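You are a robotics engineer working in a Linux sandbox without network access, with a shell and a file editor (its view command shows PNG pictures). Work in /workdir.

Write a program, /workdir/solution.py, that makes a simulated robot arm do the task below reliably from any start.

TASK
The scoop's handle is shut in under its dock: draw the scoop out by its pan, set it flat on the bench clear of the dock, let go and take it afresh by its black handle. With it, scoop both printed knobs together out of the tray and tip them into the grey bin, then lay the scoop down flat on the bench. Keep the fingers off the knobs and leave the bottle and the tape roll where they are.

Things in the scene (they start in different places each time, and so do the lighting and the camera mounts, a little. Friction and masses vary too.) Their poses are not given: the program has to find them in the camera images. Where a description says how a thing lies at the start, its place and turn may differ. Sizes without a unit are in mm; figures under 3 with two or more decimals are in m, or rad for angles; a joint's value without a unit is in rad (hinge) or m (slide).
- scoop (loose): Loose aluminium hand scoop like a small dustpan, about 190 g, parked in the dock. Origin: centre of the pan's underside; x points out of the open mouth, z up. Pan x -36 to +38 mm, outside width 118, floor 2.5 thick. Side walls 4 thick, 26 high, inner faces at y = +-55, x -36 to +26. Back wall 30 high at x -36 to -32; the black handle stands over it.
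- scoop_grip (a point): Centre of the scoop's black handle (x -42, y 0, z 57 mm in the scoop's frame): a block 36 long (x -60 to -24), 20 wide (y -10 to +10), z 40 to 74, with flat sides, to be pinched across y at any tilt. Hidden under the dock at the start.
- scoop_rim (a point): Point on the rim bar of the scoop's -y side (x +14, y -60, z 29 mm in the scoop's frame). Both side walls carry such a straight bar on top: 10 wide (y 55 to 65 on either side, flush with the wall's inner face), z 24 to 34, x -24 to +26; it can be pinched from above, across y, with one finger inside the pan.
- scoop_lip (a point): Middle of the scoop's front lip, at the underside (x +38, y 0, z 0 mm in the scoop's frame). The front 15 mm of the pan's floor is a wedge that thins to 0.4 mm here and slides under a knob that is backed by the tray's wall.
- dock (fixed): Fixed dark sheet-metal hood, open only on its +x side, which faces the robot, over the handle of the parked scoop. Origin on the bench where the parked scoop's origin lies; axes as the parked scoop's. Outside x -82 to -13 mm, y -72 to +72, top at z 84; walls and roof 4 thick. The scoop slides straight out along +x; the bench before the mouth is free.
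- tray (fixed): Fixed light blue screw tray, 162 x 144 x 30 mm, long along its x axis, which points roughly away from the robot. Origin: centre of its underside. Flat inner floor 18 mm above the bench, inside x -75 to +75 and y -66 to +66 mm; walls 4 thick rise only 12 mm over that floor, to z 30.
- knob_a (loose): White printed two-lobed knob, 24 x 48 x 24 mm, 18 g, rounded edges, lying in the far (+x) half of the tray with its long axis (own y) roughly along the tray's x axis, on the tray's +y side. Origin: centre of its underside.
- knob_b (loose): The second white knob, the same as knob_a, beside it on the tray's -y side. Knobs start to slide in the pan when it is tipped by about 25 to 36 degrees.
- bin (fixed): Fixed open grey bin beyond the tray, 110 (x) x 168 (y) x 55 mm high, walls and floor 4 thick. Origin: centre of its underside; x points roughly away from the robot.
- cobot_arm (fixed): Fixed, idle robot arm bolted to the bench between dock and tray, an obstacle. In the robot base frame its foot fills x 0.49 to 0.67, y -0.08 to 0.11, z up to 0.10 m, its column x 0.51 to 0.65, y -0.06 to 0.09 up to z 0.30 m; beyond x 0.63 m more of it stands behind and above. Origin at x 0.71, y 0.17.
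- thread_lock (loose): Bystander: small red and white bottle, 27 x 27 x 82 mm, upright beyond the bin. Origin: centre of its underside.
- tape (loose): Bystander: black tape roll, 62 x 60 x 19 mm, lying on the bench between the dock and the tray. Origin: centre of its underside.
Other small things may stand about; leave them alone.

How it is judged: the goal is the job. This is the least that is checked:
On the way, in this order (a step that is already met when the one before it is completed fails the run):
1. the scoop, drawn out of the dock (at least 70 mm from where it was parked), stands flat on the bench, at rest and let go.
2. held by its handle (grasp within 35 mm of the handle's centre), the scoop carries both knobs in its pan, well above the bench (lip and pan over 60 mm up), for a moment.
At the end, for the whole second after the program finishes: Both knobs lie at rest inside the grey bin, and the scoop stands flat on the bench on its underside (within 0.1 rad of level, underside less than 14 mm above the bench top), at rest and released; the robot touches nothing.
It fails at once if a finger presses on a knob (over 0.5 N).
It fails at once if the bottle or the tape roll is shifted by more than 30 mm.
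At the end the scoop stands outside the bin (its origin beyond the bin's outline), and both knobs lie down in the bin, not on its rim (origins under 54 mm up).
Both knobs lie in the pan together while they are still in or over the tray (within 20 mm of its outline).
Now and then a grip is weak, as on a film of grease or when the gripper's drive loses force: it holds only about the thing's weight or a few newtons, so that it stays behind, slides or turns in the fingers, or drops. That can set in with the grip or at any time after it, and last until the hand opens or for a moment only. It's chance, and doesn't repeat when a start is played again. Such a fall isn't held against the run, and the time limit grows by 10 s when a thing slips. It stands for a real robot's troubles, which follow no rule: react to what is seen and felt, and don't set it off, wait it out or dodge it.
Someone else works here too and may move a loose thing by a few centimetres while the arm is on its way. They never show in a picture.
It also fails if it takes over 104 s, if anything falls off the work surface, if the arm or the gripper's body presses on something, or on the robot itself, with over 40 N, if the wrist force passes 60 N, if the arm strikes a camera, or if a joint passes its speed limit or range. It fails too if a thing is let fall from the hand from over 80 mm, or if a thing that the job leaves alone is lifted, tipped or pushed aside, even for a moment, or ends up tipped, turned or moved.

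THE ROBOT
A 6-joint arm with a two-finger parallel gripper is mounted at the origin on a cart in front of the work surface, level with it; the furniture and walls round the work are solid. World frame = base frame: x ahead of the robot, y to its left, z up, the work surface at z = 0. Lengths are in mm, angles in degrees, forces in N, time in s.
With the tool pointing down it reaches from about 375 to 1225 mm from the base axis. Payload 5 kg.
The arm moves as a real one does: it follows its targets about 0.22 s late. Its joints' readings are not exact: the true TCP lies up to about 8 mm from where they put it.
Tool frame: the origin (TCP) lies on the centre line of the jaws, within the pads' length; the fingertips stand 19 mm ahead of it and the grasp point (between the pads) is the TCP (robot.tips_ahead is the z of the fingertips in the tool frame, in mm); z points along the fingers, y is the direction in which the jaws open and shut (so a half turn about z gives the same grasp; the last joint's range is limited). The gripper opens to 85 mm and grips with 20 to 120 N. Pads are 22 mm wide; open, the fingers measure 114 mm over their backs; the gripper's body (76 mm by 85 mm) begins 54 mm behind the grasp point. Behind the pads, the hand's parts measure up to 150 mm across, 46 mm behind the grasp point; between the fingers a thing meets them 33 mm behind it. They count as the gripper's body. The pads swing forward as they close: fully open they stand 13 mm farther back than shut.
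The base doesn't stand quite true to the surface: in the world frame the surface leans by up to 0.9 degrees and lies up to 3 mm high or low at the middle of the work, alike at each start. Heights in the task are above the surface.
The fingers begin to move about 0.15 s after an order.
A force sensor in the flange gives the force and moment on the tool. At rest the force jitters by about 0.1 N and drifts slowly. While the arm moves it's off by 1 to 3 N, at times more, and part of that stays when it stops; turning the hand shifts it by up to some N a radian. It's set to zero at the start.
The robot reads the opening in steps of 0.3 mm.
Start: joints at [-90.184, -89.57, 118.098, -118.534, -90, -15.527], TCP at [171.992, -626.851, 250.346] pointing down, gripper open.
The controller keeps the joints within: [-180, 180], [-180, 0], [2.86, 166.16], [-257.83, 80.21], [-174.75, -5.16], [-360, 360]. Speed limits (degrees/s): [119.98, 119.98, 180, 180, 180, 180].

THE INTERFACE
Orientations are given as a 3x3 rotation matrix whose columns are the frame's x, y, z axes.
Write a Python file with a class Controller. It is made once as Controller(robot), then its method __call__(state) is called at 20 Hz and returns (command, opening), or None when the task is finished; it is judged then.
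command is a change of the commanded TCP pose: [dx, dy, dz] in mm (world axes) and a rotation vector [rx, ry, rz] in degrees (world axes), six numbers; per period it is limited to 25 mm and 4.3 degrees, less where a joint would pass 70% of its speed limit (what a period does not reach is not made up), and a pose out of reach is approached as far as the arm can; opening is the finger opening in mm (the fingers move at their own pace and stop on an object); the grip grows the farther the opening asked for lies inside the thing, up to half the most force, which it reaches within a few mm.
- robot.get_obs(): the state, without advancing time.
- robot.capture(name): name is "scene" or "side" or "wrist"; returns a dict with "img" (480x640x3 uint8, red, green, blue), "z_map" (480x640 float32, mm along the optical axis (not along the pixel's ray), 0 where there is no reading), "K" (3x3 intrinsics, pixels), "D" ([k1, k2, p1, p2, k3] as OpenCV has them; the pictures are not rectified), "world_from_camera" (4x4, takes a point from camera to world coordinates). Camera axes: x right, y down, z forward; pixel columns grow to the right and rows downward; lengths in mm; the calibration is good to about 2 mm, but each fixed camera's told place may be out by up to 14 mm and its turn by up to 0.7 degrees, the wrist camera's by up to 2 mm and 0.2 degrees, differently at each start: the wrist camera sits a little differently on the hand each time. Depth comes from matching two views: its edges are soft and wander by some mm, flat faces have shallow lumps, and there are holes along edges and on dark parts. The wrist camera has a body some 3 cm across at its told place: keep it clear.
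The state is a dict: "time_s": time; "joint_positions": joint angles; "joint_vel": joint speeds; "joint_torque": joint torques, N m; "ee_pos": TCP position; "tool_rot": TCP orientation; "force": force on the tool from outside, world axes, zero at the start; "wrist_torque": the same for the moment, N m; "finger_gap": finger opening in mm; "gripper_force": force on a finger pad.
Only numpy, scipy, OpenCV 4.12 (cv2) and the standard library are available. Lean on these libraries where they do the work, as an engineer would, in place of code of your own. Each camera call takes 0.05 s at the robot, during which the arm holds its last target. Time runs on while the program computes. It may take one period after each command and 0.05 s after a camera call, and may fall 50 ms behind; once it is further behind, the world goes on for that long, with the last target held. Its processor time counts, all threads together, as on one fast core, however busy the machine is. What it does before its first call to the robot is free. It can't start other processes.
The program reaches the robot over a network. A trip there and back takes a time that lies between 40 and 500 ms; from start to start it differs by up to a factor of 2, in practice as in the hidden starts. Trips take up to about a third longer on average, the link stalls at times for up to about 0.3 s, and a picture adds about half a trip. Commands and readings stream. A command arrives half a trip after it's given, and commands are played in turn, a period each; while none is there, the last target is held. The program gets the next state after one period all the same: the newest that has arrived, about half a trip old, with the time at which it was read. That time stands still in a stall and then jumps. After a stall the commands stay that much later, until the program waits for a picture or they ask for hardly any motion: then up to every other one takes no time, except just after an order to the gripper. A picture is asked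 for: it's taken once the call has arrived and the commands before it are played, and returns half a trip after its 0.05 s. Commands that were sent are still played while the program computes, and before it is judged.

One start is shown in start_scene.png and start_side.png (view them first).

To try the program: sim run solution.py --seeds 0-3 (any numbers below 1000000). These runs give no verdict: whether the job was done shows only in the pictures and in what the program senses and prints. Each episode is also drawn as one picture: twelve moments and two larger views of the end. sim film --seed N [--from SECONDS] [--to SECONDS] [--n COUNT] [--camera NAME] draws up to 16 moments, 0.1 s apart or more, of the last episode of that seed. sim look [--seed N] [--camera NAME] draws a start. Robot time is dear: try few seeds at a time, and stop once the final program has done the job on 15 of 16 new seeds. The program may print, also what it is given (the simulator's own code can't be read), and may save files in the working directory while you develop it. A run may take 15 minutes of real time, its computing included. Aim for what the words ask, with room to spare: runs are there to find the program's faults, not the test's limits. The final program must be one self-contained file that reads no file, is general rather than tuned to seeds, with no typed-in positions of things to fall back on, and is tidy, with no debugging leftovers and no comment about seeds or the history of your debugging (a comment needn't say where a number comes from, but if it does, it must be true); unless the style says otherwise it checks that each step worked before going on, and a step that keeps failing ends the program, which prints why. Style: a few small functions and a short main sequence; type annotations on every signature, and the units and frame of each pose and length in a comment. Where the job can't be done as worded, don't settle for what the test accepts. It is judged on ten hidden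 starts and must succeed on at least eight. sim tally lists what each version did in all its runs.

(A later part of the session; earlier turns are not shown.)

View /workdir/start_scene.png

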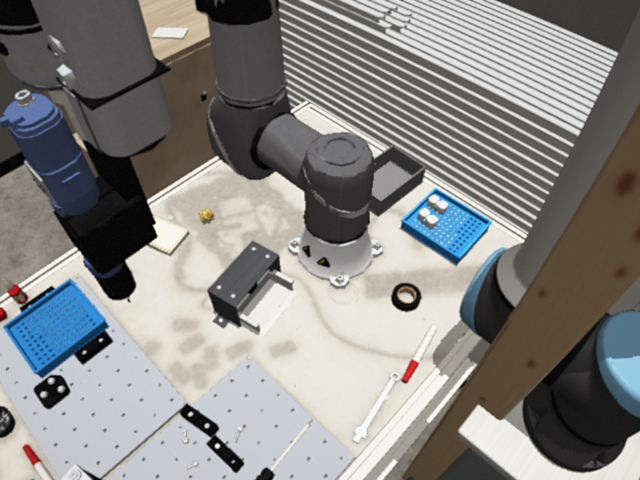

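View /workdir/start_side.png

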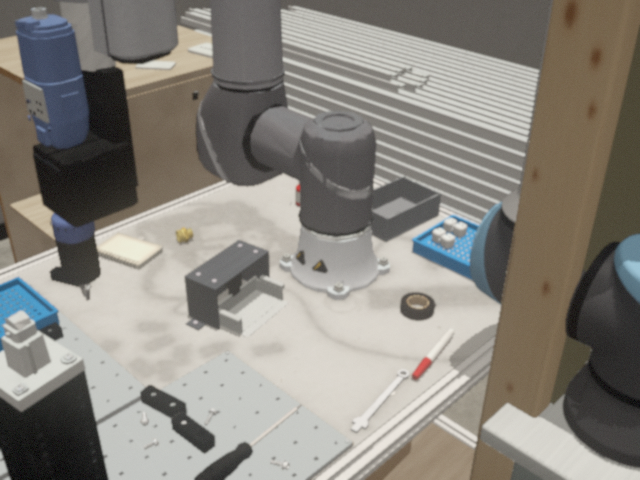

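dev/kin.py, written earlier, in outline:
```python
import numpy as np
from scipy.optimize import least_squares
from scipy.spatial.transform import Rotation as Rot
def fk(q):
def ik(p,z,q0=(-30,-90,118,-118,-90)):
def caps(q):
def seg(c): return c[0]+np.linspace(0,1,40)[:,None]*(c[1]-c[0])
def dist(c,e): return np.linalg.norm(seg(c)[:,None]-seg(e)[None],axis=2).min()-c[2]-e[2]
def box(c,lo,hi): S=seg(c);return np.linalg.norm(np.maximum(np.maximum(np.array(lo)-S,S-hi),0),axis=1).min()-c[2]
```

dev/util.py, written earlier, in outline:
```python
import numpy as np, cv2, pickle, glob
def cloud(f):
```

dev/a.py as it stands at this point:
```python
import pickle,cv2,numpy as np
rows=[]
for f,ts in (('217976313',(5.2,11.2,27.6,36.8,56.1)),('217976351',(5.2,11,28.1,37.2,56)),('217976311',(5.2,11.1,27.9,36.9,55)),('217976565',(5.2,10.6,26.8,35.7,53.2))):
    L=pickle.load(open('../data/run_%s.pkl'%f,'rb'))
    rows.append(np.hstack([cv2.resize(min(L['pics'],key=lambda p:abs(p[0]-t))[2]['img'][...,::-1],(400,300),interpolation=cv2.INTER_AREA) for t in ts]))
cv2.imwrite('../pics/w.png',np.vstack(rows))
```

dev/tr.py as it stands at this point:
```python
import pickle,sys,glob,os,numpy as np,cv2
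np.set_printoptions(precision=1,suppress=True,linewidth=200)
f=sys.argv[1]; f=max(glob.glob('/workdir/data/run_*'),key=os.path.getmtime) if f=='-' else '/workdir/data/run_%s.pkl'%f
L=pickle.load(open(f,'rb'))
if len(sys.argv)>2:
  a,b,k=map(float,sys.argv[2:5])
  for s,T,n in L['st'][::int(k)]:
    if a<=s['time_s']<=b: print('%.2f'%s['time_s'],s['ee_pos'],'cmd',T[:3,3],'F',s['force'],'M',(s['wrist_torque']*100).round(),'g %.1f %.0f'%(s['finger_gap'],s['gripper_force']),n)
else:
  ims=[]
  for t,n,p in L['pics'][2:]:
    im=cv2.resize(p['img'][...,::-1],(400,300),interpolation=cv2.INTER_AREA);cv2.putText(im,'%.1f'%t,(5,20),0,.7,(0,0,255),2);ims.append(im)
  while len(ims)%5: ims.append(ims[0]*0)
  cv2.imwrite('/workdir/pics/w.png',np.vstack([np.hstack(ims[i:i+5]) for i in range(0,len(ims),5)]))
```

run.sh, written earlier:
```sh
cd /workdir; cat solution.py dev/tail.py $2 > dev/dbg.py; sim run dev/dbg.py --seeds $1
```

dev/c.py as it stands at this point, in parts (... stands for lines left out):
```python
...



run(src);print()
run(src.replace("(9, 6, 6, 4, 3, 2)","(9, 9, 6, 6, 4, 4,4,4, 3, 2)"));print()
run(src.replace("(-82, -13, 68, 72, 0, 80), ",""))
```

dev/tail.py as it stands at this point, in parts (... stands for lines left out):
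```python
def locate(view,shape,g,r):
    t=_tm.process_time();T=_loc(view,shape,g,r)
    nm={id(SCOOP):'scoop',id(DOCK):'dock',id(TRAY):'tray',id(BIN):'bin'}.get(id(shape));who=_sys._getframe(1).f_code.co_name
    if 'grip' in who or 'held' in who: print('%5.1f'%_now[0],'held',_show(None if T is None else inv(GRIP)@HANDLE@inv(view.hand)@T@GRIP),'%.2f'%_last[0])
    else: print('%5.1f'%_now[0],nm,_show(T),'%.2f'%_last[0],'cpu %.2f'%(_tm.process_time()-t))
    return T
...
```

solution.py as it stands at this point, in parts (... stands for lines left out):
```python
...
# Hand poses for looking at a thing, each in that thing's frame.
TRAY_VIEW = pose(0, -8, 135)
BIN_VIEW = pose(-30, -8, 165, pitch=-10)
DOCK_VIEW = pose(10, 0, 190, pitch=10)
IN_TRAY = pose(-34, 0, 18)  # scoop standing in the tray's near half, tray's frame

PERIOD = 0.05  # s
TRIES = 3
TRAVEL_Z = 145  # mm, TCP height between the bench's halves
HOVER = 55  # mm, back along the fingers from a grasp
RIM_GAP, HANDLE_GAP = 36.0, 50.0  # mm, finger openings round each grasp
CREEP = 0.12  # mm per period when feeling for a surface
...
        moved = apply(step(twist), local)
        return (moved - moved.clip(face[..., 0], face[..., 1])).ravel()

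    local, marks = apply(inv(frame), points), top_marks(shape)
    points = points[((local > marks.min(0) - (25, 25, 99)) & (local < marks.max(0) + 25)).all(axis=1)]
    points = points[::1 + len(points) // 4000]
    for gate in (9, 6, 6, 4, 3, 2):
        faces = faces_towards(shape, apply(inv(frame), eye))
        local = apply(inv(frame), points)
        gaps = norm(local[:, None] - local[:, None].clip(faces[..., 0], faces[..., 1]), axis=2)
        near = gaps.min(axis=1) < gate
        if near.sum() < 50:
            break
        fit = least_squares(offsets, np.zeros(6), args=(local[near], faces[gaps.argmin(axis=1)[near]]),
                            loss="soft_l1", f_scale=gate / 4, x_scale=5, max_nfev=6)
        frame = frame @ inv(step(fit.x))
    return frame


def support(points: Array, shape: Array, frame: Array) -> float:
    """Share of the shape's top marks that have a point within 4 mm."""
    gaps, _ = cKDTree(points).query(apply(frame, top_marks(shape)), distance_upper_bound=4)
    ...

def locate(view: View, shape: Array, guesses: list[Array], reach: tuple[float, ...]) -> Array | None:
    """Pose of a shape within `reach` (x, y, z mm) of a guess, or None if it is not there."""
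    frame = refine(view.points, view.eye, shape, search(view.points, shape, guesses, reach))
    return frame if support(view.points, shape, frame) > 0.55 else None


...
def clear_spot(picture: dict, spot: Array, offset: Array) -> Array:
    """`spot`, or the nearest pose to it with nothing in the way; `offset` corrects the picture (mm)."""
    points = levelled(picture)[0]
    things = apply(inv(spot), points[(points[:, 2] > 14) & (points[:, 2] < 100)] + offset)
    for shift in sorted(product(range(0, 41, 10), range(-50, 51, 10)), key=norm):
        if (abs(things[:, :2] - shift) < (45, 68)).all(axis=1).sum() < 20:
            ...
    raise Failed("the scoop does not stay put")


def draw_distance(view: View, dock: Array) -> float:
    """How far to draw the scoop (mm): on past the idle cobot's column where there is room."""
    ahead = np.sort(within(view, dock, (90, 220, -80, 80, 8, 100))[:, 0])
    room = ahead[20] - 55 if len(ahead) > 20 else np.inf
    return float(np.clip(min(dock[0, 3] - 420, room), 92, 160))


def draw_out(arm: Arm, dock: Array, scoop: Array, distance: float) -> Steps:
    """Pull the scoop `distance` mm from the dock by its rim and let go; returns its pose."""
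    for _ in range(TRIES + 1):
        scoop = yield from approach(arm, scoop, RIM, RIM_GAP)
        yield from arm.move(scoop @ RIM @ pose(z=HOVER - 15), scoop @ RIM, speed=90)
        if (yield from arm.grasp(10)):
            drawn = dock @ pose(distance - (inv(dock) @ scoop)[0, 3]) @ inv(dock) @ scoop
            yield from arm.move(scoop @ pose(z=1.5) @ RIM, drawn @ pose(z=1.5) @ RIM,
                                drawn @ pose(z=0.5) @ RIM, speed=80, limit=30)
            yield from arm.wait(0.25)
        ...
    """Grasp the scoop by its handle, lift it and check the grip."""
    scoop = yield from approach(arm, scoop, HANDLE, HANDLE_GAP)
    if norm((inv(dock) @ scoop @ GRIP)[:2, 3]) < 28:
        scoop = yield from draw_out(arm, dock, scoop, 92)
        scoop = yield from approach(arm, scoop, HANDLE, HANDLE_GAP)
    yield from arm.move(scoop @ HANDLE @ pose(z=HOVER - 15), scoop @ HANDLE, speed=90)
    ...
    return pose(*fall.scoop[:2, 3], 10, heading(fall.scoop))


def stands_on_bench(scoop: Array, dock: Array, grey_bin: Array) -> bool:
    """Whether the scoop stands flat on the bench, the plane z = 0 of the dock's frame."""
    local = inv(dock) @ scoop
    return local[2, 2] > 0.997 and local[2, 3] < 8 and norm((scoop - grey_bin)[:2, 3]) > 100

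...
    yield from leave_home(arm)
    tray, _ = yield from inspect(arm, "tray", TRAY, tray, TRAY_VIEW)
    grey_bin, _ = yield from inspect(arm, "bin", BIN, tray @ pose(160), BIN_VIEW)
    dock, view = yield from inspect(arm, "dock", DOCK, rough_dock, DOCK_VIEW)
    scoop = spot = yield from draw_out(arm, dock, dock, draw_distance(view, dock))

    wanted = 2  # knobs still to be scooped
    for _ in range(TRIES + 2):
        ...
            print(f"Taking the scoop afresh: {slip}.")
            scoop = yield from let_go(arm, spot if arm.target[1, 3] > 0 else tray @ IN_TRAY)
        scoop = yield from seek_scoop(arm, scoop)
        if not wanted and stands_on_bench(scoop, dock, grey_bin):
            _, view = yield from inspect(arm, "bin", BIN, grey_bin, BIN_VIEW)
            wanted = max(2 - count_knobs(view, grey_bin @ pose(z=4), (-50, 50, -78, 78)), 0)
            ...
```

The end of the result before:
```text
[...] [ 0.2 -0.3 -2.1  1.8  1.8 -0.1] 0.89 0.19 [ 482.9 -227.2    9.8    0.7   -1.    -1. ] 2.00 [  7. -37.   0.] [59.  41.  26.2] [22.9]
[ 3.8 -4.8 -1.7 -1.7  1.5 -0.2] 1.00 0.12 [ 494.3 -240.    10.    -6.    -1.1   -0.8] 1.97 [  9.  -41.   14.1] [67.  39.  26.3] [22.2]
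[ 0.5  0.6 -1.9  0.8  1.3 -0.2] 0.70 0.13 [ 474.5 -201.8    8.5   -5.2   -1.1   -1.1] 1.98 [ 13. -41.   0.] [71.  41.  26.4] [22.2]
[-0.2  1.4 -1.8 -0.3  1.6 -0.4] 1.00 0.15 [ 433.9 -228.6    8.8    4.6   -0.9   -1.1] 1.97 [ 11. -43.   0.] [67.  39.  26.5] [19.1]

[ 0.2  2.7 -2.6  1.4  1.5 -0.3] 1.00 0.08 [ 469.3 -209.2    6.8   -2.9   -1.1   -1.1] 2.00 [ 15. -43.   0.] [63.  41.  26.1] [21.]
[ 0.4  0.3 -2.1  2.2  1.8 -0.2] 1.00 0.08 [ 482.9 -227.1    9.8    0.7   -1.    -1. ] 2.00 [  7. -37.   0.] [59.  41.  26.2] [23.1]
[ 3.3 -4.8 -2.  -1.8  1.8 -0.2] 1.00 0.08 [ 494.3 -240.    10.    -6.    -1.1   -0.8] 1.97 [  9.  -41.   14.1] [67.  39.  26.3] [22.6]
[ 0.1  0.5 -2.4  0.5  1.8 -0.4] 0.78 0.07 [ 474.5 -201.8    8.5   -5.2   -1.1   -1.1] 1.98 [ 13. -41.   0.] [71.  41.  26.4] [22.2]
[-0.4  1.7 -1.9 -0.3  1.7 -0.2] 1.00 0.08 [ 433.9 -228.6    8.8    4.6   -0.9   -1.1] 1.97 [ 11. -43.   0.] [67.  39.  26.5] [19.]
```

```bash
cd /workdir/dev; cat > a.py <<'E'
from kin import *
from util import *
P,m=cloud(pickle.load(open(sorted(glob.glob('../data/ex_*'))[-1],'rb'))['startscene'])
k=m&(P[...,0]>480)&(P[...,0]<700)&(abs(P[...,1])<130)&(P[...,2]>110)&(P[...,2]<400);Q=P[k][::5];print(Q.min(0),Q.max(0))
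for p in [(540,250,61),(580,250,61),(580,200,61),(550,180,61),(510,180,61),(580,250,116)]:
  for a in (10,0):
    z=Rot.from_euler('y',a,degrees=True).apply([0,0,-1]);C=caps(ik(np.array(p,float),z))
    print(p,a,min((round(np.linalg.norm(seg(c)[:,None]-Q[None],axis=2).min()-c[2]),k) for k,c in C.items()))
E
python3 a.py
```

```text
[ 521.54022112 -111.02080006  110.3018063 ] [699.78062389  86.6565068  307.89856323]
(540, 250, 61) 10 (32, 'w1')
(540, 250, 61) 0 (56, 'w1')
(580, 250, 61) 10 (10, 'w1')
(580, 250, 61) 0 (27, 'w1')
(580, 200, 61) 10 (3, 'w1')
(580, 200, 61) 0 (25, 'w1')
(550, 180, 61) 10 (23, 'w1')
(550, 180, 61) 0 (51, 'w3')
(510, 180, 61) 10 (54, 'w3')
(510, 180, 61) 0 (65, 'w3')
(580, 250, 116) 10 (57, 'w1')
(580, 250, 116) 0 (64, 'w1')
```

```bash
cd /workdir; python3 - <<'E'
s=open('solution.py').read()
a=s.index("    local, marks = apply(inv(frame), points), top_marks(shape)");b=s.index("def support")
s=s[:a]+'''    for gate in (9, 6, 6, 4, 3, 2):
        faces = faces_towards(shape, apply(inv(frame), eye))
        local = apply(inv(frame), points)
        gaps = norm(local[:, None] - local[:, None].clip(faces[..., 0], faces[..., 1]), axis=2)
        near = gaps.min(axis=1) < gate
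        if near.sum() < 50:
            break
        fit = least_squares(offsets, np.zeros(6), args=(local[near], faces[gaps.argmin(axis=1)[near]]),
                            loss="soft_l1", f_scale=gate / 4, x_scale=5, max_nfev=6)
        frame = frame @ inv(step(fit.x))
    return frame


'''+s[b:]
s=s.replace('''    frame = refine(view.points, view.eye, shape, search(view.points, shape, guesses, reach))
''','''    frame = search(view.points, shape, guesses, reach)
    margin = 90 if shape[:, 0, 1].max() == BENCH[1] else 15  # mm; the bench fixes the tilt
    span = np.percentile(top_marks(shape), (0, 100), axis=0).T + (-margin, margin)
    around = apply(frame, within(view, frame, span.ravel()))
    frame = refine(around[::1 + len(around) // 5000], view.eye, shape, frame)
''')
a=s.index("def draw_distance");b=s.index("def draw_out")
s=s[:a]+'''def draw_distance(view: View, dock: Array) -> float:
    """How far to draw the scoop (mm): on past the idle cobot's column where there is room."""
    ahead = np.sort(within(view, dock, (110, 220, -66, 66, 5, 100))[:, 0])
    room = ahead[20] - 50 if len(ahead) > 20 else np.inf
    return float(np.clip(min(dock[0, 3] - 420, room), LEAST_DRAW, 160))


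'''+s[b:]
s=s.replace('''    dock, view = yield from inspect(arm, "dock", DOCK, rough_dock, DOCK_VIEW)
    scoop = spot = yield from draw_out(arm, dock, dock, draw_distance(view, dock))
''','''    yield from arm.travel(rough_dock @ FORECOURT_VIEW)
    forecourt = yield from arm.look()
    dock, _ = yield from inspect(arm, "dock", DOCK, rough_dock, DOCK_VIEW)
    scoop = spot = yield from draw_out(arm, dock, dock, draw_distance(forecourt, dock))
''')
s=s.replace("DOCK_VIEW = pose(10, 0, 190, pitch=10)","DOCK_VIEW = pose(15, -8, 195, pitch=16)\nFORECOURT_VIEW = pose(105, -8, 185)  # the bench before the dock's mouth")
s=s.replace("draw_out(arm, dock, scoop, 92)","draw_out(arm, dock, scoop, LEAST_DRAW)").replace("HOVER = 55","LEAST_DRAW = 95  # mm\nHOVER = 55")
s=s.replace("            drawn = dock @ pose(distance - (inv(dock) @ scoop)[0, 3]) @ inv(dock) @ scoop\n","""            along = pose(yaw=heading(dock) - heading(scoop))
            drawn = scoop @ along @ pose(distance - (inv(dock) @ scoop)[0, 3]) @ inv(along)
""")
s=s.replace("(points[:, 2] > 14) &","(points[:, 2] > 15) &")
s=s.replace('''def stands_on_bench(scoop: Array, dock: Array, grey_bin: Array) -> bool:
    """Whether the scoop stands flat on the bench, the plane z = 0 of the dock's frame."""
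    local = inv(dock) @ scoop''','''def stands_on_bench(scoop: Array, spot: Array, grey_bin: Array) -> bool:
    """Whether the scoop stands flat on the bench (z = 0 in the frame `spot`), outside the bin."""
    local = inv(spot) @ scoop''').replace("stands_on_bench(scoop, dock, grey_bin)","stands_on_bench(scoop, spot, grey_bin)")
open('solution.py','w').write(s)
s=open('dev/c.py').read()
s=s[:s.index("run(src);print()")]+"run(src)\n"
open('dev/c.py','w').write(s)
t=open('dev/tail.py').read()
t+='''
_dd=draw_distance
def draw_distance(v,d):
    r=_dd(v,d);print('      draw',round(r),'wish',round(d[0,3]-420));return r
'''
t=t.replace("    if 'grip' in who","    if 'grip' in who and T is not None and sits_well(inv(view.hand)@T) and angle(HANDLE@inv(view.hand)@T)<1.5: pass\n    elif 'grip' in who")
open('dev/tail.py','w').write(t)
E
cd dev;OMP_NUM_THREADS=1 python3 c.py; rm ../data/run_*; sh run.sh 0,2,6,7
```

```text
[ 2.   2.8 -1.   1.8  0.  -0.2] 1.00 0.11 [ 469.2 -209.2    6.8   -2.8   -1.1   -1. ] 2.02 [ 15. -43.   0.] [63.  41.  26.1] [21.]
[ 2.4 -0.2 -0.6  2.   0.1 -0.2] 0.93 0.11 [ 482.9 -227.1    9.8    0.6   -1.    -1. ] 2.02 [  7. -37.   0.] [59.  41.  26.3] [22.9]
[ 5.4 -4.9 -0.4 -1.8  0.2 -0.2] 1.00 0.15 [ 494.2 -239.9   10.    -6.    -1.1   -0.8] 1.96 [ 11. -41.   0.] [67.  39.  26.3] [22.5]
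[ 2.   0.8 -0.8  0.9  0.  -0.2] 0.70 0.10 [ 474.5 -201.8    8.5   -5.1   -1.1   -1.1] 1.99 [ 13. -41.   0.] [71.  41.  26.4] [22.1]
[ 1.6  1.3 -0.6  0.   0.1 -0.2] 1.00 0.11 [ 433.8 -228.8    8.7    4.6   -0.9   -1.2] 1.97 [ 11. -43.   0.] [67.  39.  26.5] [19.]
seed 0: ran (60.26 s, 0.98 s of it while the program computed)
  peaks (forces smoothed over 0.04 s; joint_speed as a share of its limit): {'wrist_N': 13.43, 'joint_speed': 0.53}
  printed:
    /workdir/data/run_218421259.pkl
      5.3 tray [ 494.3 -240.    10.    -5.9   -1.1   -0.8] 0.84 cpu 0.20
          knobs 1.98 [  9. -41.   0.] [67.  39.  26.3]
      6.9 bin [ 688.4 -214.2   13.3    2.4   -1.    -0.9] 1.00 cpu 0.11
     12.4 dock [588.8 244.6   7.2 173.7   1.2   0.6] 0.93 cpu 0.11
          draw 95 wish 169
     13.8 scoop [584.  249.6   6.5 172.4   1.4   0.4] 0.83 cpu 0.16
     19.9 scoop [495.2 258.6   4.6 173.1   1.3   0.6] 0.94 cpu 0.14
     21.5 scoop [496.  258.5   4.2 172.9   1.3   0.7] 0.94 cpu 0.19
          strip [  7. -43.   0.] [33.  37.  26.4]
          knobs 2.04 [ -7.  -37.   14.1] [39. 43. 26.]
          spot shift [0. 0.] offset [14.2  6.2  7.2]
     53.8 scoop [495.2 257.9   4.7 173.1   1.3   0.7] 0.94 cpu 0.15
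     58.4 bin [ 689.  -213.5   13.4    2.4   -1.    -0.9] 0.98 cpu 0.10
          knobs 1.80 [  1.  -37.   14.1] [47.  41.  26.5]
    Done: both knobs are in the bin and the scoop stands on the bench.
seed 2: ran (59.88 s, 1.08 s of it while the program computed)
  peaks (forces smoothed over 0.04 s; joint_speed as a share of its limit): {'wrist_N': 7.83, 'joint_speed': 0.52}
  printed:
    /workdir/data/run_218420710.pkl
      5.2 tray [ 474.5 -201.8    8.5   -5.1   -1.1   -1.1] 0.98 cpu 0.12
          knobs 1.99 [ 13. -41.   0.] [71.  41.  26.4]
      6.9 bin [ 677.3 -182.7   11.8   -5.5   -1.2   -1. ] 1.00 cpu 0.12
     12.3 dock [553.5 224.1   6.2 171.5   1.2   0.2] 0.85 cpu 0.10
          draw 134 wish 134
     13.8 scoop [551.4 223.9   5.2 172.2   1.4   0.1] 0.85 cpu 0.16
     20.4 scoop [421.9 243.2   2.8 172.8   1.4   0.4] 0.94 cpu 0.13
     21.9 scoop [422.6 242.8   2.3 171.8   1.3   0.4] 0.96 cpu 0.14
          strip [ 13.  -41.   15.4] [35.  39.  26.3]
          knobs 2.00 [ -7. -37.   0.] [39.  35.  26.6]
          spot shift [0. 0.] offset [ 13.5 -13.    6.2]
     53.7 scoop [421.8 243.3   3.  172.7   1.2   0.4] 0.94 cpu 0.16
     58.0 bin [ 677.6 -181.7   12.    -5.8   -1.1   -0.9] 1.00 cpu 0.13
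          knobs 1.84 [  5.  -37.   14.3] [49.  35.  26.6]
    Done: both knobs are in the bin and the scoop stands on the bench.
seed 6: ran (58.98 s, 0.94 s of it while the program computed)
  peaks (forces smoothed over 0.04 s; joint_speed as a share of its limit): {'wrist_N': 8.49, 'joint_speed': 0.54}
  printed:
    /workdir/data/run_218421824.pkl
      5.2 tray [ 475.3 -230.9    9.9   -1.8   -1.    -1. ] 0.98 cpu 0.21
          knobs 2.06 [  9.  -39.   14.3] [65.  37.  26.4]
      6.7 bin [ 681.4 -215.4   13.7   -2.1   -1.1   -0.9] 1.00 cpu 0.19
     12.1 dock [ 551.3  224.     6.9 -177.1    1.2    0.7] 0.85 cpu 0.15
          draw 131 wish 131
     13.5 scoop [ 553.   221.1    6.3 -175.3    1.3    0.6] 0.86 cpu 0.14
     20.0 scoop [ 420.7  214.1    4.2 -174.5    1.3    0.9] 0.94 cpu 0.13
     21.7 scoop [ 422.2  214.3    4.1 -175.     1.2    0.9] 0.93 cpu 0.13
          strip [  7.  -41.   14.3] [35.  37.  26.5]
          knobs 2.01 [ -7.  -35.   14.2] [39.  41.  26.1]
          spot shift [0. 0.] offset [ -5.2 -10.3   6.9]
     52.9 scoop [ 420.4  213.8    4.4 -174.1    1.2    0.8] 0.93 cpu 0.14
     57.1 bin [ 681.3 -214.9   13.8   -2.1   -1.    -0.9] 0.98 cpu 0.16
          knobs 1.87 [  1. -37.   0.] [49.  41.  27.4]
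    Done: both knobs are in the bin and the scoop stands on the bench.
seed 7: ran (65.76 s, 1.33 s of it while the program computed)
  peaks (forces smoothed over 0.04 s; joint_speed as a share of its limit): {'wrist_N': 6.19, 'joint_speed': 0.55}
  printed:
    /workdir/data/run_218421292.pkl
      5.1 tray [ 432.3 -196.8    8.    -3.5   -0.9   -1.1] 0.93 cpu 0.18
          knobs 2.03 [ 13. -43.   0.] [71.  43.  26.5]
      6.6 bin [ 606.8 -187.7   11.2    3.4   -0.9   -1.2] 1.00 cpu 0.12
     11.6 dock [536.9 228.    5.9 177.1   1.3   0.5] 0.89 cpu 0.14
          draw 117 wish 117
     13.1 scoop [536.2 229.3   5.  177.1   1.4   0.4] 0.85 cpu 0.14
     19.1 scoop [428.6 233.5   3.2 177.5   1.4   0.5] 0.96 cpu 0.18
     20.6 scoop [428.8 233.1   3.  177.8   1.2   0.7] 0.93 cpu 0.17
     23.5 held [ -2.3   0.5 -12.    0.    3.1  -0.1] 0.96
    Taking the scoop afresh: the scoop has moved in the fingers.
     24.6 held [ -2.4   0.7 -12.1  -0.1   3.   -0.1] 0.96
     28.4 scoop [427.8 232.9   3.5 177.3   1.2   0.6] 0.93 cpu 0.20
     29.5 scoop [427.1 232.8   3.  177.7   1.4   0.6] 0.96 cpu 0.20
          strip [  9. -37.   0.] [35.  31.  26.3]
          knobs 2.04 [ -7.  -41.   14.3] [39.  49.  26.2]
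          spot shift [ 0. -0.] offset [15.3 -5.3  5.9]
     59.9 scoop [428.2 233.4   3.5 177.2   1.3   0.6] 0.96 cpu 0.23
     64.0 bin [ 606.9 -187.2   11.2    3.5   -0.9   -1.1] 1.00 cpu 0.17
          knobs 1.93 [  5.  -43.   14.4] [49.  47.  42.5]
    Done: both knobs are in the bin and the scoop stands on the bench.
seed 0 drawn, picture: /workdir/pics/film_16_0.png
seed 2 drawn, picture: /workdir/pics/film_16_2.png
seed 6 drawn, picture: /workdir/pics/film_16_6.png
seed 7 drawn, picture: /workdir/pics/film_16_7.png
4 run
```

View /workdir/pics/film_16_7.png

```bash
cd /workdir; sim film --seed 7 --from 47 --to 52 --n 12 --camera wrist; cd dev; python3 tr.py 218421292 21 30 4;python3 tr.py 218421292 38 52 5;  python3 tr.py 218421259
```

View /workdir/pics/w.png

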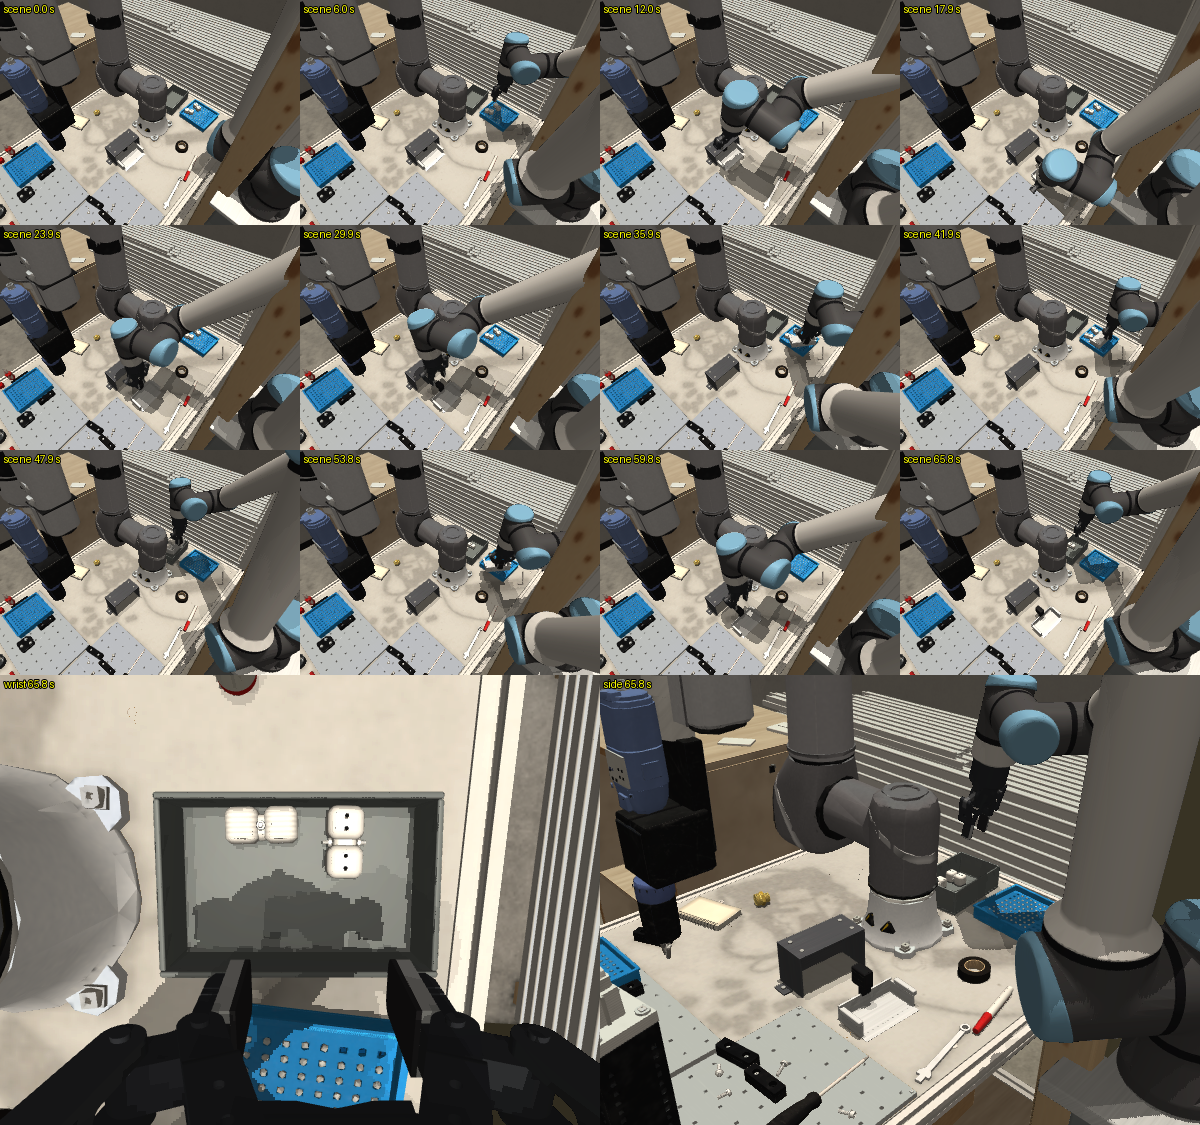

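```text
picture: /workdir/pics/part_0_7.png
21.17 [477.4 232.4 115.4] cmd [475.7 232.4 102.2] F [-1.4 -3.5  0.7] M [ -5. -29.   4.] g 50.1 0 take_handle/move
21.37 [476.9 232.4 110.8] cmd [473.1 232.3  84.4] F [-0.7 -3.3  0.5] M [ -5. -31.   4.] g 50.1 0 take_handle/move
21.57 [475.4 232.4  99.2] cmd [470.6 232.2  68.2] F [-1.4 -3.3 -0.3] M [ -4. -31.   4.] g 50.1 0 take_handle/move
21.77 [473.  232.3  82.8] cmd [469.5 232.2  61.1] F [-0.7 -3.7 -0.3] M [ -4. -31.   4.] g 50.1 0 take_handle/move
21.97 [470.7 232.2  68.7] cmd [469.5 232.2  60.9] F [-1.7 -3.5 -0. ] M [ -5. -32.   4.] g 50.1 0 take_handle/grasp/wait
22.17 [469.7 232.2  62.4] cmd [469.5 232.2  60.9] F [-1.6 -3.6 -0. ] M [ -4. -31.   4.] g 50.1 0 take_handle/grasp/wait
22.35 [469.5 232.2  61.2] cmd [469.5 232.2  60.9] F [-1.3 -3.4  0.4] M [ -4. -31.   5.] g 35.6 0 take_handle/grasp/wait
22.57 [469.8 232.2  61.1] cmd [469.5 232.2  60.9] F [-1.9 -3.4  5.3] M [-0.  9.  4.] g 19.3 59 take_handle/grasp/wait
22.77 [469.7 232.2  61. ] cmd [469.5 232.2  65.9] F [-0.7 -3.3  1.7] M [ -3. -38.   4.] g 19.9 19 take_handle/move
22.97 [469.4 232.2  61.7] cmd [469.5 232.2  76.5] F [-1.7 -4.  -1.2] M [ -5. -36.   4.] g 19.9 16 take_handle/move
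23.17 [469.4 232.2  67.7] cmd [469.5 232.2  80.9] F [-1.5 -3.3 -1.8] M [ -4. -37.   4.] g 19.9 15 take_handle/move
23.37 [469.5 232.2  76.2] cmd [469.5 232.2  80.9] F [-1.7 -3.2 -1. ] M [ -4. -38.   4.] g 19.9 11 take_handle/check_grip/measure_grip/look/wait
23.84 [469.4 232.2  80.7] cmd [469.3 232.3  86.2] F [-1.  -3.6 -2.6] M [ -4. -45.   4.] g 18.6 65 let_go/set_down/travel/move
24.05 [469.3 232.2  81.3] cmd [468.2 232.7 114.5] F [-1.2 -3.6 -3. ] M [ -4. -47.   5.] g 18.6 65 let_go/set_down/travel/move
24.24 [468.8 232.3  92.5] cmd [467.4 233.  135.4] F [-1.3 -4.  -2.2] M [ -6. -45.   4.] g 18.6 65 let_go/set_down/travel/move
24.45 [468.3 232.8 117.7] cmd [467.4 233.  136.2] F [-2.2 -3.8 -1.6] M [ -4. -41.   3.] g 18.6 65 let_go/set_down/measure_grip/look/wait
24.65 [467.7 233.  132.3] cmd [467.3 233.  135.4] F [-1.6 -3.3 -1.3] M [ -5. -40.   4.] g 18.6 65 let_go/set_down/move
25.18 [467.3 233.  136.1] cmd [466.1 233.1 123.4] F [-1.3 -3.8 -1.8] M [ -5. -42.   5.] g 18.6 65 let_go/set_down/move
25.39 [467.  233.  132.4] cmd [463.9 233.1 102.6] F [-1.  -4.  -0.8] M [ -6. -42.   4.] g 18.6 65 let_go/set_down/move
25.59 [465.6 233.1 118.1] cmd [463.  233.2  93.3] F [-1.2 -3.8 -1.5] M [ -5. -42.   4.] g 18.6 65 let_go/set_down/move
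25.79 [463.8 233.1 101.8] cmd [463.  233.1  91.3] F [-1.8 -2.9 -2. ] M [ -5. -43.   4.] g 18.6 65 let_go/set_down/move
25.98 [463.  233.1  94.5] cmd [463.1 233.1  85.1] F [-1.4 -3.3 -1.8] M [ -5. -42.   4.] g 18.6 65 let_go/set_down/move
26.19 [463.  233.1  90.2] cmd [463.3 233.   79.3] F [-1.7 -3.4 -1.6] M [ -5. -42.   4.] g 18.6 65 let_go/set_down/move
26.38 [463.1 233.   84.4] cmd [463.3 233.   78.1] F [-1.5 -3.4 -1.2] M [ -6. -42.   4.] g 18.6 65 let_go/set_down/wait
26.59 [463.1 233.   79.6] cmd [463.3 233.   78.1] F [-1.3 -3.5 -1.6] M [ -5. -43.   4.] g 18.6 65 let_go/set_down/wait
26.79 [463.2 233.   78.2] cmd [463.3 233.   78.1] F [-1.1 -3.6 -1.8] M [ -5. -43.   5.] g 18.6 65 let_go/set_down/release/wait
26.99 [463.3 233.   78.1] cmd [463.3 233.   78.1] F [-1.3 -3.4  0.1] M [ -4. -31.   4.] g 29.5 0 let_go/set_down/release/wait
27.18 [463.3 233.   78.1] cmd [463.3 233.   83.4] F [-1.1 -3.8  0.1] M [ -5. -31.   5.] g 50.1 0 seek_scoop/move
27.39 [463.2 233.   78.4] cmd [463.3 233.  111.6] F [-1.1 -3.6 -0.6] M [ -4. -33.   5.] g 50.1 0 seek_scoop/move
27.58 [463.2 233.   88.1] cmd [463.3 233.  132.3] F [-1.5 -3.5 -1.3] M [ -4. -32.   4.] g 50.1 0 seek_scoop/move
27.78 [463.6 233.  112.7] cmd [461.9 232.8 139.2] F [-1.4 -3.4  0.3] M [ -5. -31.   5.] g 50.1 0 seek_scoop/move
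27.99 [463.5 233.  129.9] cmd [459.2 232.3 150.7] F [-0.6 -3.6 -1.2] M [ -4. -36.   4.] g 50.1 0 seek_scoop/move
28.19 [461.8 232.7 139.2] cmd [458.6 232.2 153.2] F [-1.8 -3.5 -0.6] M [ -6. -23.   4.] g 50.1 0 seek_scoop/look/wait
28.38 [459.7 232.4 148.4] cmd [458.6 232.2 153.2] F [-1.9 -3.  -0.1] M [-4. -2.  2.] g 50.1 0 seek_scoop/look/wait
28.87 [458.6 232.2 153.2] cmd [465.9 232.  138.2] F [-1.7 -3.1 -0.9] M [-4.  0.  3.] g 50.1 0 take_handle/approach/travel/move
29.07 [460.4 232.2 149.4] cmd [475.6 231.8 118.4] F [-1.9 -3.4  1.1] M [-5.  6.  3.] g 50.1 0 take_handle/approach/travel/move
29.27 [468.2 232.  133.9] cmd [476.9 231.8 115.7] F [-1.2 -3.4  0.7] M [ -5. -16.   2.] g 50.1 0 take_handle/approach/look/wait
29.47 [474.9 231.8 120.2] cmd [476.9 231.8 115.7] F [-0.5 -3.   0.3] M [ -4. -33.   3.] g 50.1 0 take_handle/approach/look/wait
29.97 [476.9 231.8 115.8] cmd [475.6 231.9 109.4] F [-1.8 -3.4  0.2] M [ -4. -31.   3.] g 50.1 0 take_handle/move
38.12 [ 361.2 -193.7  114.4] cmd [ 362.7 -194.1  102.2] F [-2.2  1.2 -1.2] M [  6. -10.   3.] g 19.3 58 load/sweep/sweep/touch_down/wait
38.38 [ 362.4 -193.9  103.6] cmd [ 362.7 -194.1  102.2] F [-2.5  1.1 -1.4] M [ 6. -8.  4.] g 19.3 58 load/sweep/sweep/touch_down/wait
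38.63 [ 362.6 -194.   102.2] cmd [ 362.7 -194.1  102.2] F [-2.3  1.  -1.5] M [ 6. -7.  3.] g 19.3 58 load/sweep/sweep/touch_down/wait
38.88 [ 362.6 -194.   102.1] cmd [ 362.7 -194.1  101.8] F [-2.1  1.1 -1.5] M [ 7. -8.  3.] g 19.3 58 load/sweep/sweep/touch_down
39.12 [ 362.6 -194.   101.9] cmd [ 362.7 -194.1  101.2] F [-2.1  1.3 -1.4] M [ 6. -9.  3.] g 19.3 58 load/sweep/sweep/touch_down
39.37 [ 362.6 -194.   101.4] cmd [ 362.7 -194.1  100.6] F [-2.3  1.4 -1.1] M [ 7. -8.  3.] g 19.3 58 load/sweep/sweep/touch_down
39.64 [ 362.6 -194.   100.8] cmd [ 362.7 -194.1  100. ] F [-2.4  1.3 -1. ] M [ 6. -8.  4.] g 19.3 58 load/sweep/sweep/touch_down
39.88 [ 362.6 -194.   100.3] cmd [ 362.7 -194.1   99.4] F [-2.7  1.2 -1.4] M [ 7. -7.  3.] g 19.3 58 load/sweep/sweep/touch_down
40.13 [ 362.6 -194.1   99.7] cmd [ 362.7 -194.1   98.8] F [-2.7  1.3  0.3] M [ 6. -7.  3.] g 19.3 59 load/sweep/sweep/touch_down
40.37 [ 362.8 -194.3   99.4] cmd [ 363.9 -194.2   98.2] F [-3.6  2.   5.5] M [18.  1.  5.] g 19.3 59 load/sweep/sweep/move
40.62 [ 363.3 -194.5   99.1] cmd [ 367.9 -194.5   95.7] F [-3.9  1.3  6. ] M [4. 8. 3.] g 19.3 59 load/sweep/sweep/move
40.88 [ 366.1 -194.7   97.3] cmd [ 372.4 -194.9   92.8] F [-4.3  1.3  5.9] M [3. 9. 3.] g 19.3 59 load/sweep/sweep/move
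41.12 [ 370.  -195.    94.8] cmd [ 378.4 -195.3   91.3] F [-4.2  1.   6.5] M [2. 9. 3.] g 19.3 60 load/sweep/sweep/move
41.38 [ 375.2 -195.3   92.2] cmd [ 385.6 -195.7   91.1] F [-4.4  1.3  6.1] M [ 3. 10.  3.] g 19.3 60 load/sweep/sweep/move
41.63 [ 381.9 -195.7   91.5] cmd [ 392.7 -196.2   90.8] F [-4.3  1.6  4.2] M [ 5. 14.  4.] g 19.3 59 load/sweep/sweep/move
41.88 [ 389.  -196.2   91.2] cmd [ 399.9 -196.6   90.6] F [-3.9  1.1  3.7] M [ 4. 17.  3.] g 19.3 59 load/sweep/sweep/move
42.13 [ 396.2 -196.6   91. ] cmd [ 407.1 -197.1   90.4] F [-4.   1.3  4.1] M [ 5. 17.  4.] g 19.3 59 load/sweep/sweep/move
42.38 [ 403.2 -197.    90.8] cmd [ 414.3 -197.5   90.2] F [-4.1  1.1  4.1] M [ 5. 17.  4.] g 19.3 59 load/sweep/sweep/move
42.63 [ 410.6 -197.5   90.5] cmd [ 421.5 -198.    90. ] F [-3.8  1.3  4. ] M [ 6. 17.  4.] g 19.3 59 load/sweep/sweep/move
42.88 [ 417.8 -197.9   90.3] cmd [ 427.7 -198.3   89.8] F [-4.6  0.7  4.2] M [ 6. 18.  4.] g 19.3 59 load/sweep/sweep/move
43.13 [ 424.7 -198.4   90.1] cmd [ 429.  -198.4   89.7] F [-4.1  1.   4.6] M [ 6. 16.  4.] g 19.3 59 load/sweep/sweep/move
43.36 [ 428.4 -198.6   90. ] cmd [ 423.4 -198.1   90.2] F [-4.5  1.4  4.2] M [ 6. 16.  5.] g 19.3 59 load/sweep/sweep/move
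43.63 [ 427.1 -198.2   89.6] cmd [ 413.2 -197.4   94.3] F [-3.1  1.1 -3.1] M [ 9. 44.  4.] g 19.3 59 load/sweep/sweep/move
43.88 [ 424.6 -198.1   89.9] cmd [ 401.8 -196.5  100.7] F [-2.4  0.8 -2.5] M [ 8. 43.  3.] g 19.3 59 load/sweep/sweep/move
44.12 [ 416.5 -197.6   92.5] cmd [ 390.5 -195.7  108.7] F [-2.8  0.9 -2.7] M [10. 69.  4.] g 19.3 59 load/sweep/sweep/move
44.38 [ 404.7 -196.6   98.3] cmd [ 386.4 -195.4  111.5] F [-3.3  0.8 -2.5] M [11. 93.  3.] g 19.3 59 load/sweep/sweep/move
44.62 [ 394.1 -195.9  106. ] cmd [ 386.4 -195.4  111.5] F [-2.7  1.4 -2.1] M [10. 98.  3.] g 19.3 59 load/check_grip/measure_grip/look/wait
45.19 [ 386.4 -195.3  111.3] cmd [ 388.4 -194.3  122.7] F [-3.   0.9 -2.7] M [11. 97.  3.] g 19.3 59 tip_into/move
45.44 [ 387.  -194.8  115.5] cmd [ 408.4 -192.1  142.5] F [-3.4  0.2 -2.9] M [ 10. 102.   2.] g 19.3 59 tip_into/move
45.70 [ 397.1 -193.1  132.9] cmd [ 447.  -191.4  144.6] F [-3.8  0.1 -2.6] M [ 11. 105.   4.] g 19.3 59 tip_into/move
45.95 [ 426.6 -192.2  143.1] cmd [ 486.8 -190.7  145.3] F [-3.4  1.6 -2.2] M [ 7. 98.  3.] g 19.3 59 tip_into/move
46.20 [ 465.  -191.5  145.1] cmd [ 522.8 -190.1  146. ] F [-3.4  2.  -2.9] M [ 6. 97.  4.] g 19.3 59 tip_into/move
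46.45 [ 503.8 -190.8  145.9] cmd [ 533.9 -189.9  146.3] F [-2.5  1.1 -2.3] M [ 2. 90.  4.] g 19.3 59 tip_into/move
46.70 [ 527.9 -190.1  146.1] cmd [ 541.3 -189.4  146.7] F [-3.   0.7 -2.3] M [ 0. 89.  4.] g 19.3 59 tip_into/move
46.94 [ 536.  -189.6  146. ] cmd [ 555.7 -188.5  146.4] F [-4.6  0.6 -2. ] M [ 1. 92.  4.] g 19.3 59 tip_into/move
47.20 [ 548.  -189.2  146. ] cmd [ 567.5 -187.9  141.3] F [-3.8  1.1 -2.2] M [ 4. 54.  4.] g 19.3 59 tip_into/move
47.45 [ 561.9 -188.5  144.3] cmd [ 571.7 -187.9  128.9] F [-2.6  0.6 -1.4] M [5. 6. 4.] g 19.3 59 tip_into/move
47.70 [ 569.1 -188.   135.1] cmd [ 575.8 -188.   116.2] F [-1.7  0.9 -1.8] M [ 8. -6.  4.] g 19.3 59 tip_into/move
47.94 [ 573.3 -187.9  123.3] cmd [ 582.9 -187.6  111.4] F [-3.3  1.  -1.4] M [  8. -10.   2.] g 19.3 61 tip_into/move
48.20 [ 577.8 -187.7  113. ] cmd [ 593.4 -186.9  114.8] F [-3.9  1.3 -1.9] M [  9. -15.   3.] g 19.3 61 tip_into/move
48.45 [ 587.6 -187.3  112.7] cmd [ 592.1 -187.   117.5] F [-3.   1.3 -2.7] M [ 11. -58.   3.] g 19.3 61 tip_into/move
48.69 [ 592.9 -187.   115.4] cmd [ 588.7 -187.1  120.1] F [-1.7  2.  -2.2] M [ 13. -98.   2.] g 19.3 61 tip_into/move
48.95 [ 589.9 -187.   118.2] cmd [ 589.4 -187.   121.6] F [-2.   1.2 -2. ] M [  16. -118.    2.] g 19.3 61 tip_into/move
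49.20 [ 589.1 -187.   120.4] cmd [ 589.7 -187.   121.7] F [-1.1  1.  -2.4] M [  16. -154.    2.] g 19.3 61 tip_into/wait
49.44 [ 589.5 -187.   121.2] cmd [ 588.8 -187.   123.1] F [-1.2  1.1 -2. ] M [  18. -173.    3.] g 19.3 61 tip_into/move
49.70 [ 589.4 -187.   121.8] cmd [ 581.6 -187.2  135.4] F [-1.   0.9 -2.6] M [  17. -177.    3.] g 19.3 61 tip_into/move
49.94 [ 585.8 -187.1  127.7] cmd [ 573.5 -187.3  154. ] F [-1.2  1.  -2. ] M [  17. -177.    2.] g 19.3 61 tip_into/move
50.20 [ 578.1 -187.2  143.5] cmd [ 567.4 -187.3  173.4] F [-1.8  1.  -2.2] M [  17. -173.    2.] g 19.3 61 tip_into/move
50.45 [ 571.  -187.3  162.3] cmd [ 563.4 -187.3  185.9] F [-1.2  1.6 -1.7] M [  17. -160.    2.] g 19.3 61 tip_into/move
50.70 [ 565.6 -187.3  179.2] cmd [ 559.6 -187.4  188.6] F [-1.8  1.9 -1.7] M [  17. -143.    3.] g 19.3 61 tip_into/move
50.94 [ 562.5 -187.3  186.2] cmd [ 544.  -188.3  192.7] F [-0.6  0.7 -2.2] M [  17. -149.    2.] g 19.3 61 tip_into/move
51.20 [ 552.7 -187.9  190. ] cmd [ 529.8 -189.2  191.7] F [-1.2  0.3 -1.3] M [  14. -117.    2.] g 19.3 61 tip_into/move
51.45 [ 537.  -188.9  191.2] cmd [ 526.3 -189.4  190.5] F [-3.2  1.5 -2.3] M [  8. -39.   3.] g 19.3 61 tip_into/check_grip/measure_grip/look/wait
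51.70 [ 527.9 -189.2  190.3] cmd [ 526.3 -189.4  190.5] F [-2.9  1.2 -2.1] M [7. 8. 3.] g 19.3 61 tip_into/check_grip/measure_grip/look/wait
```

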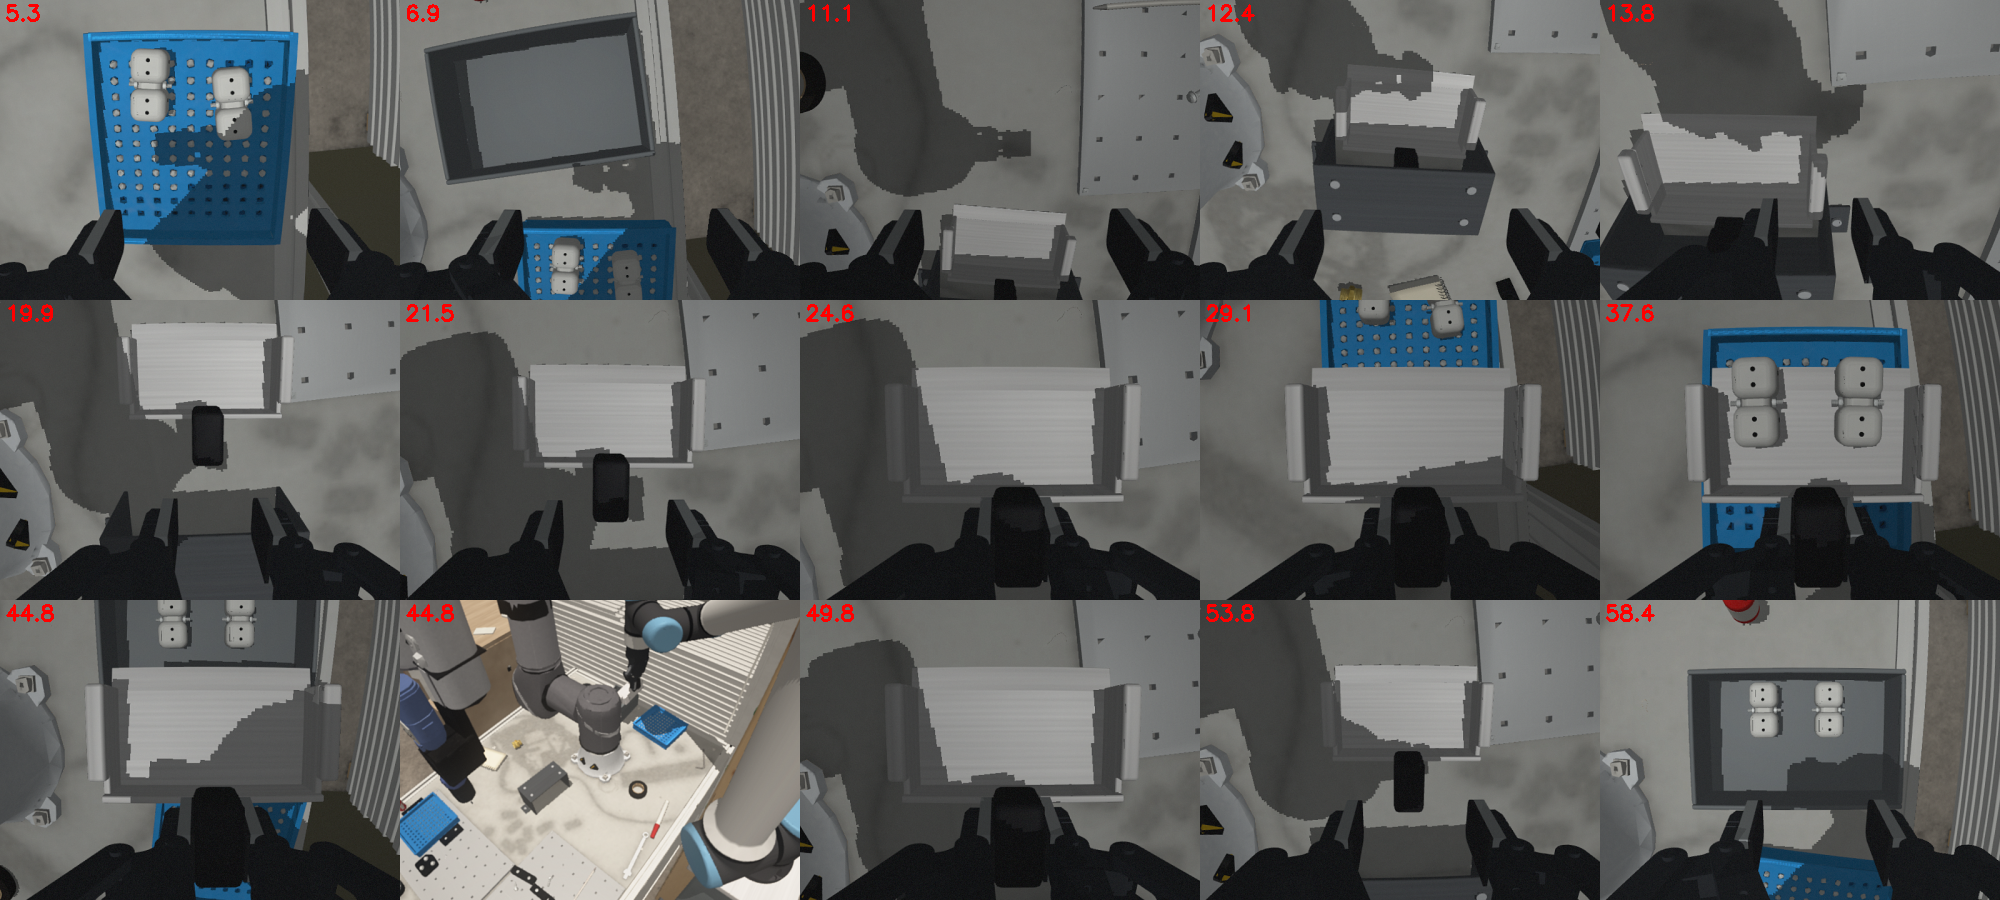

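View /workdir/pics/part_0_7.png

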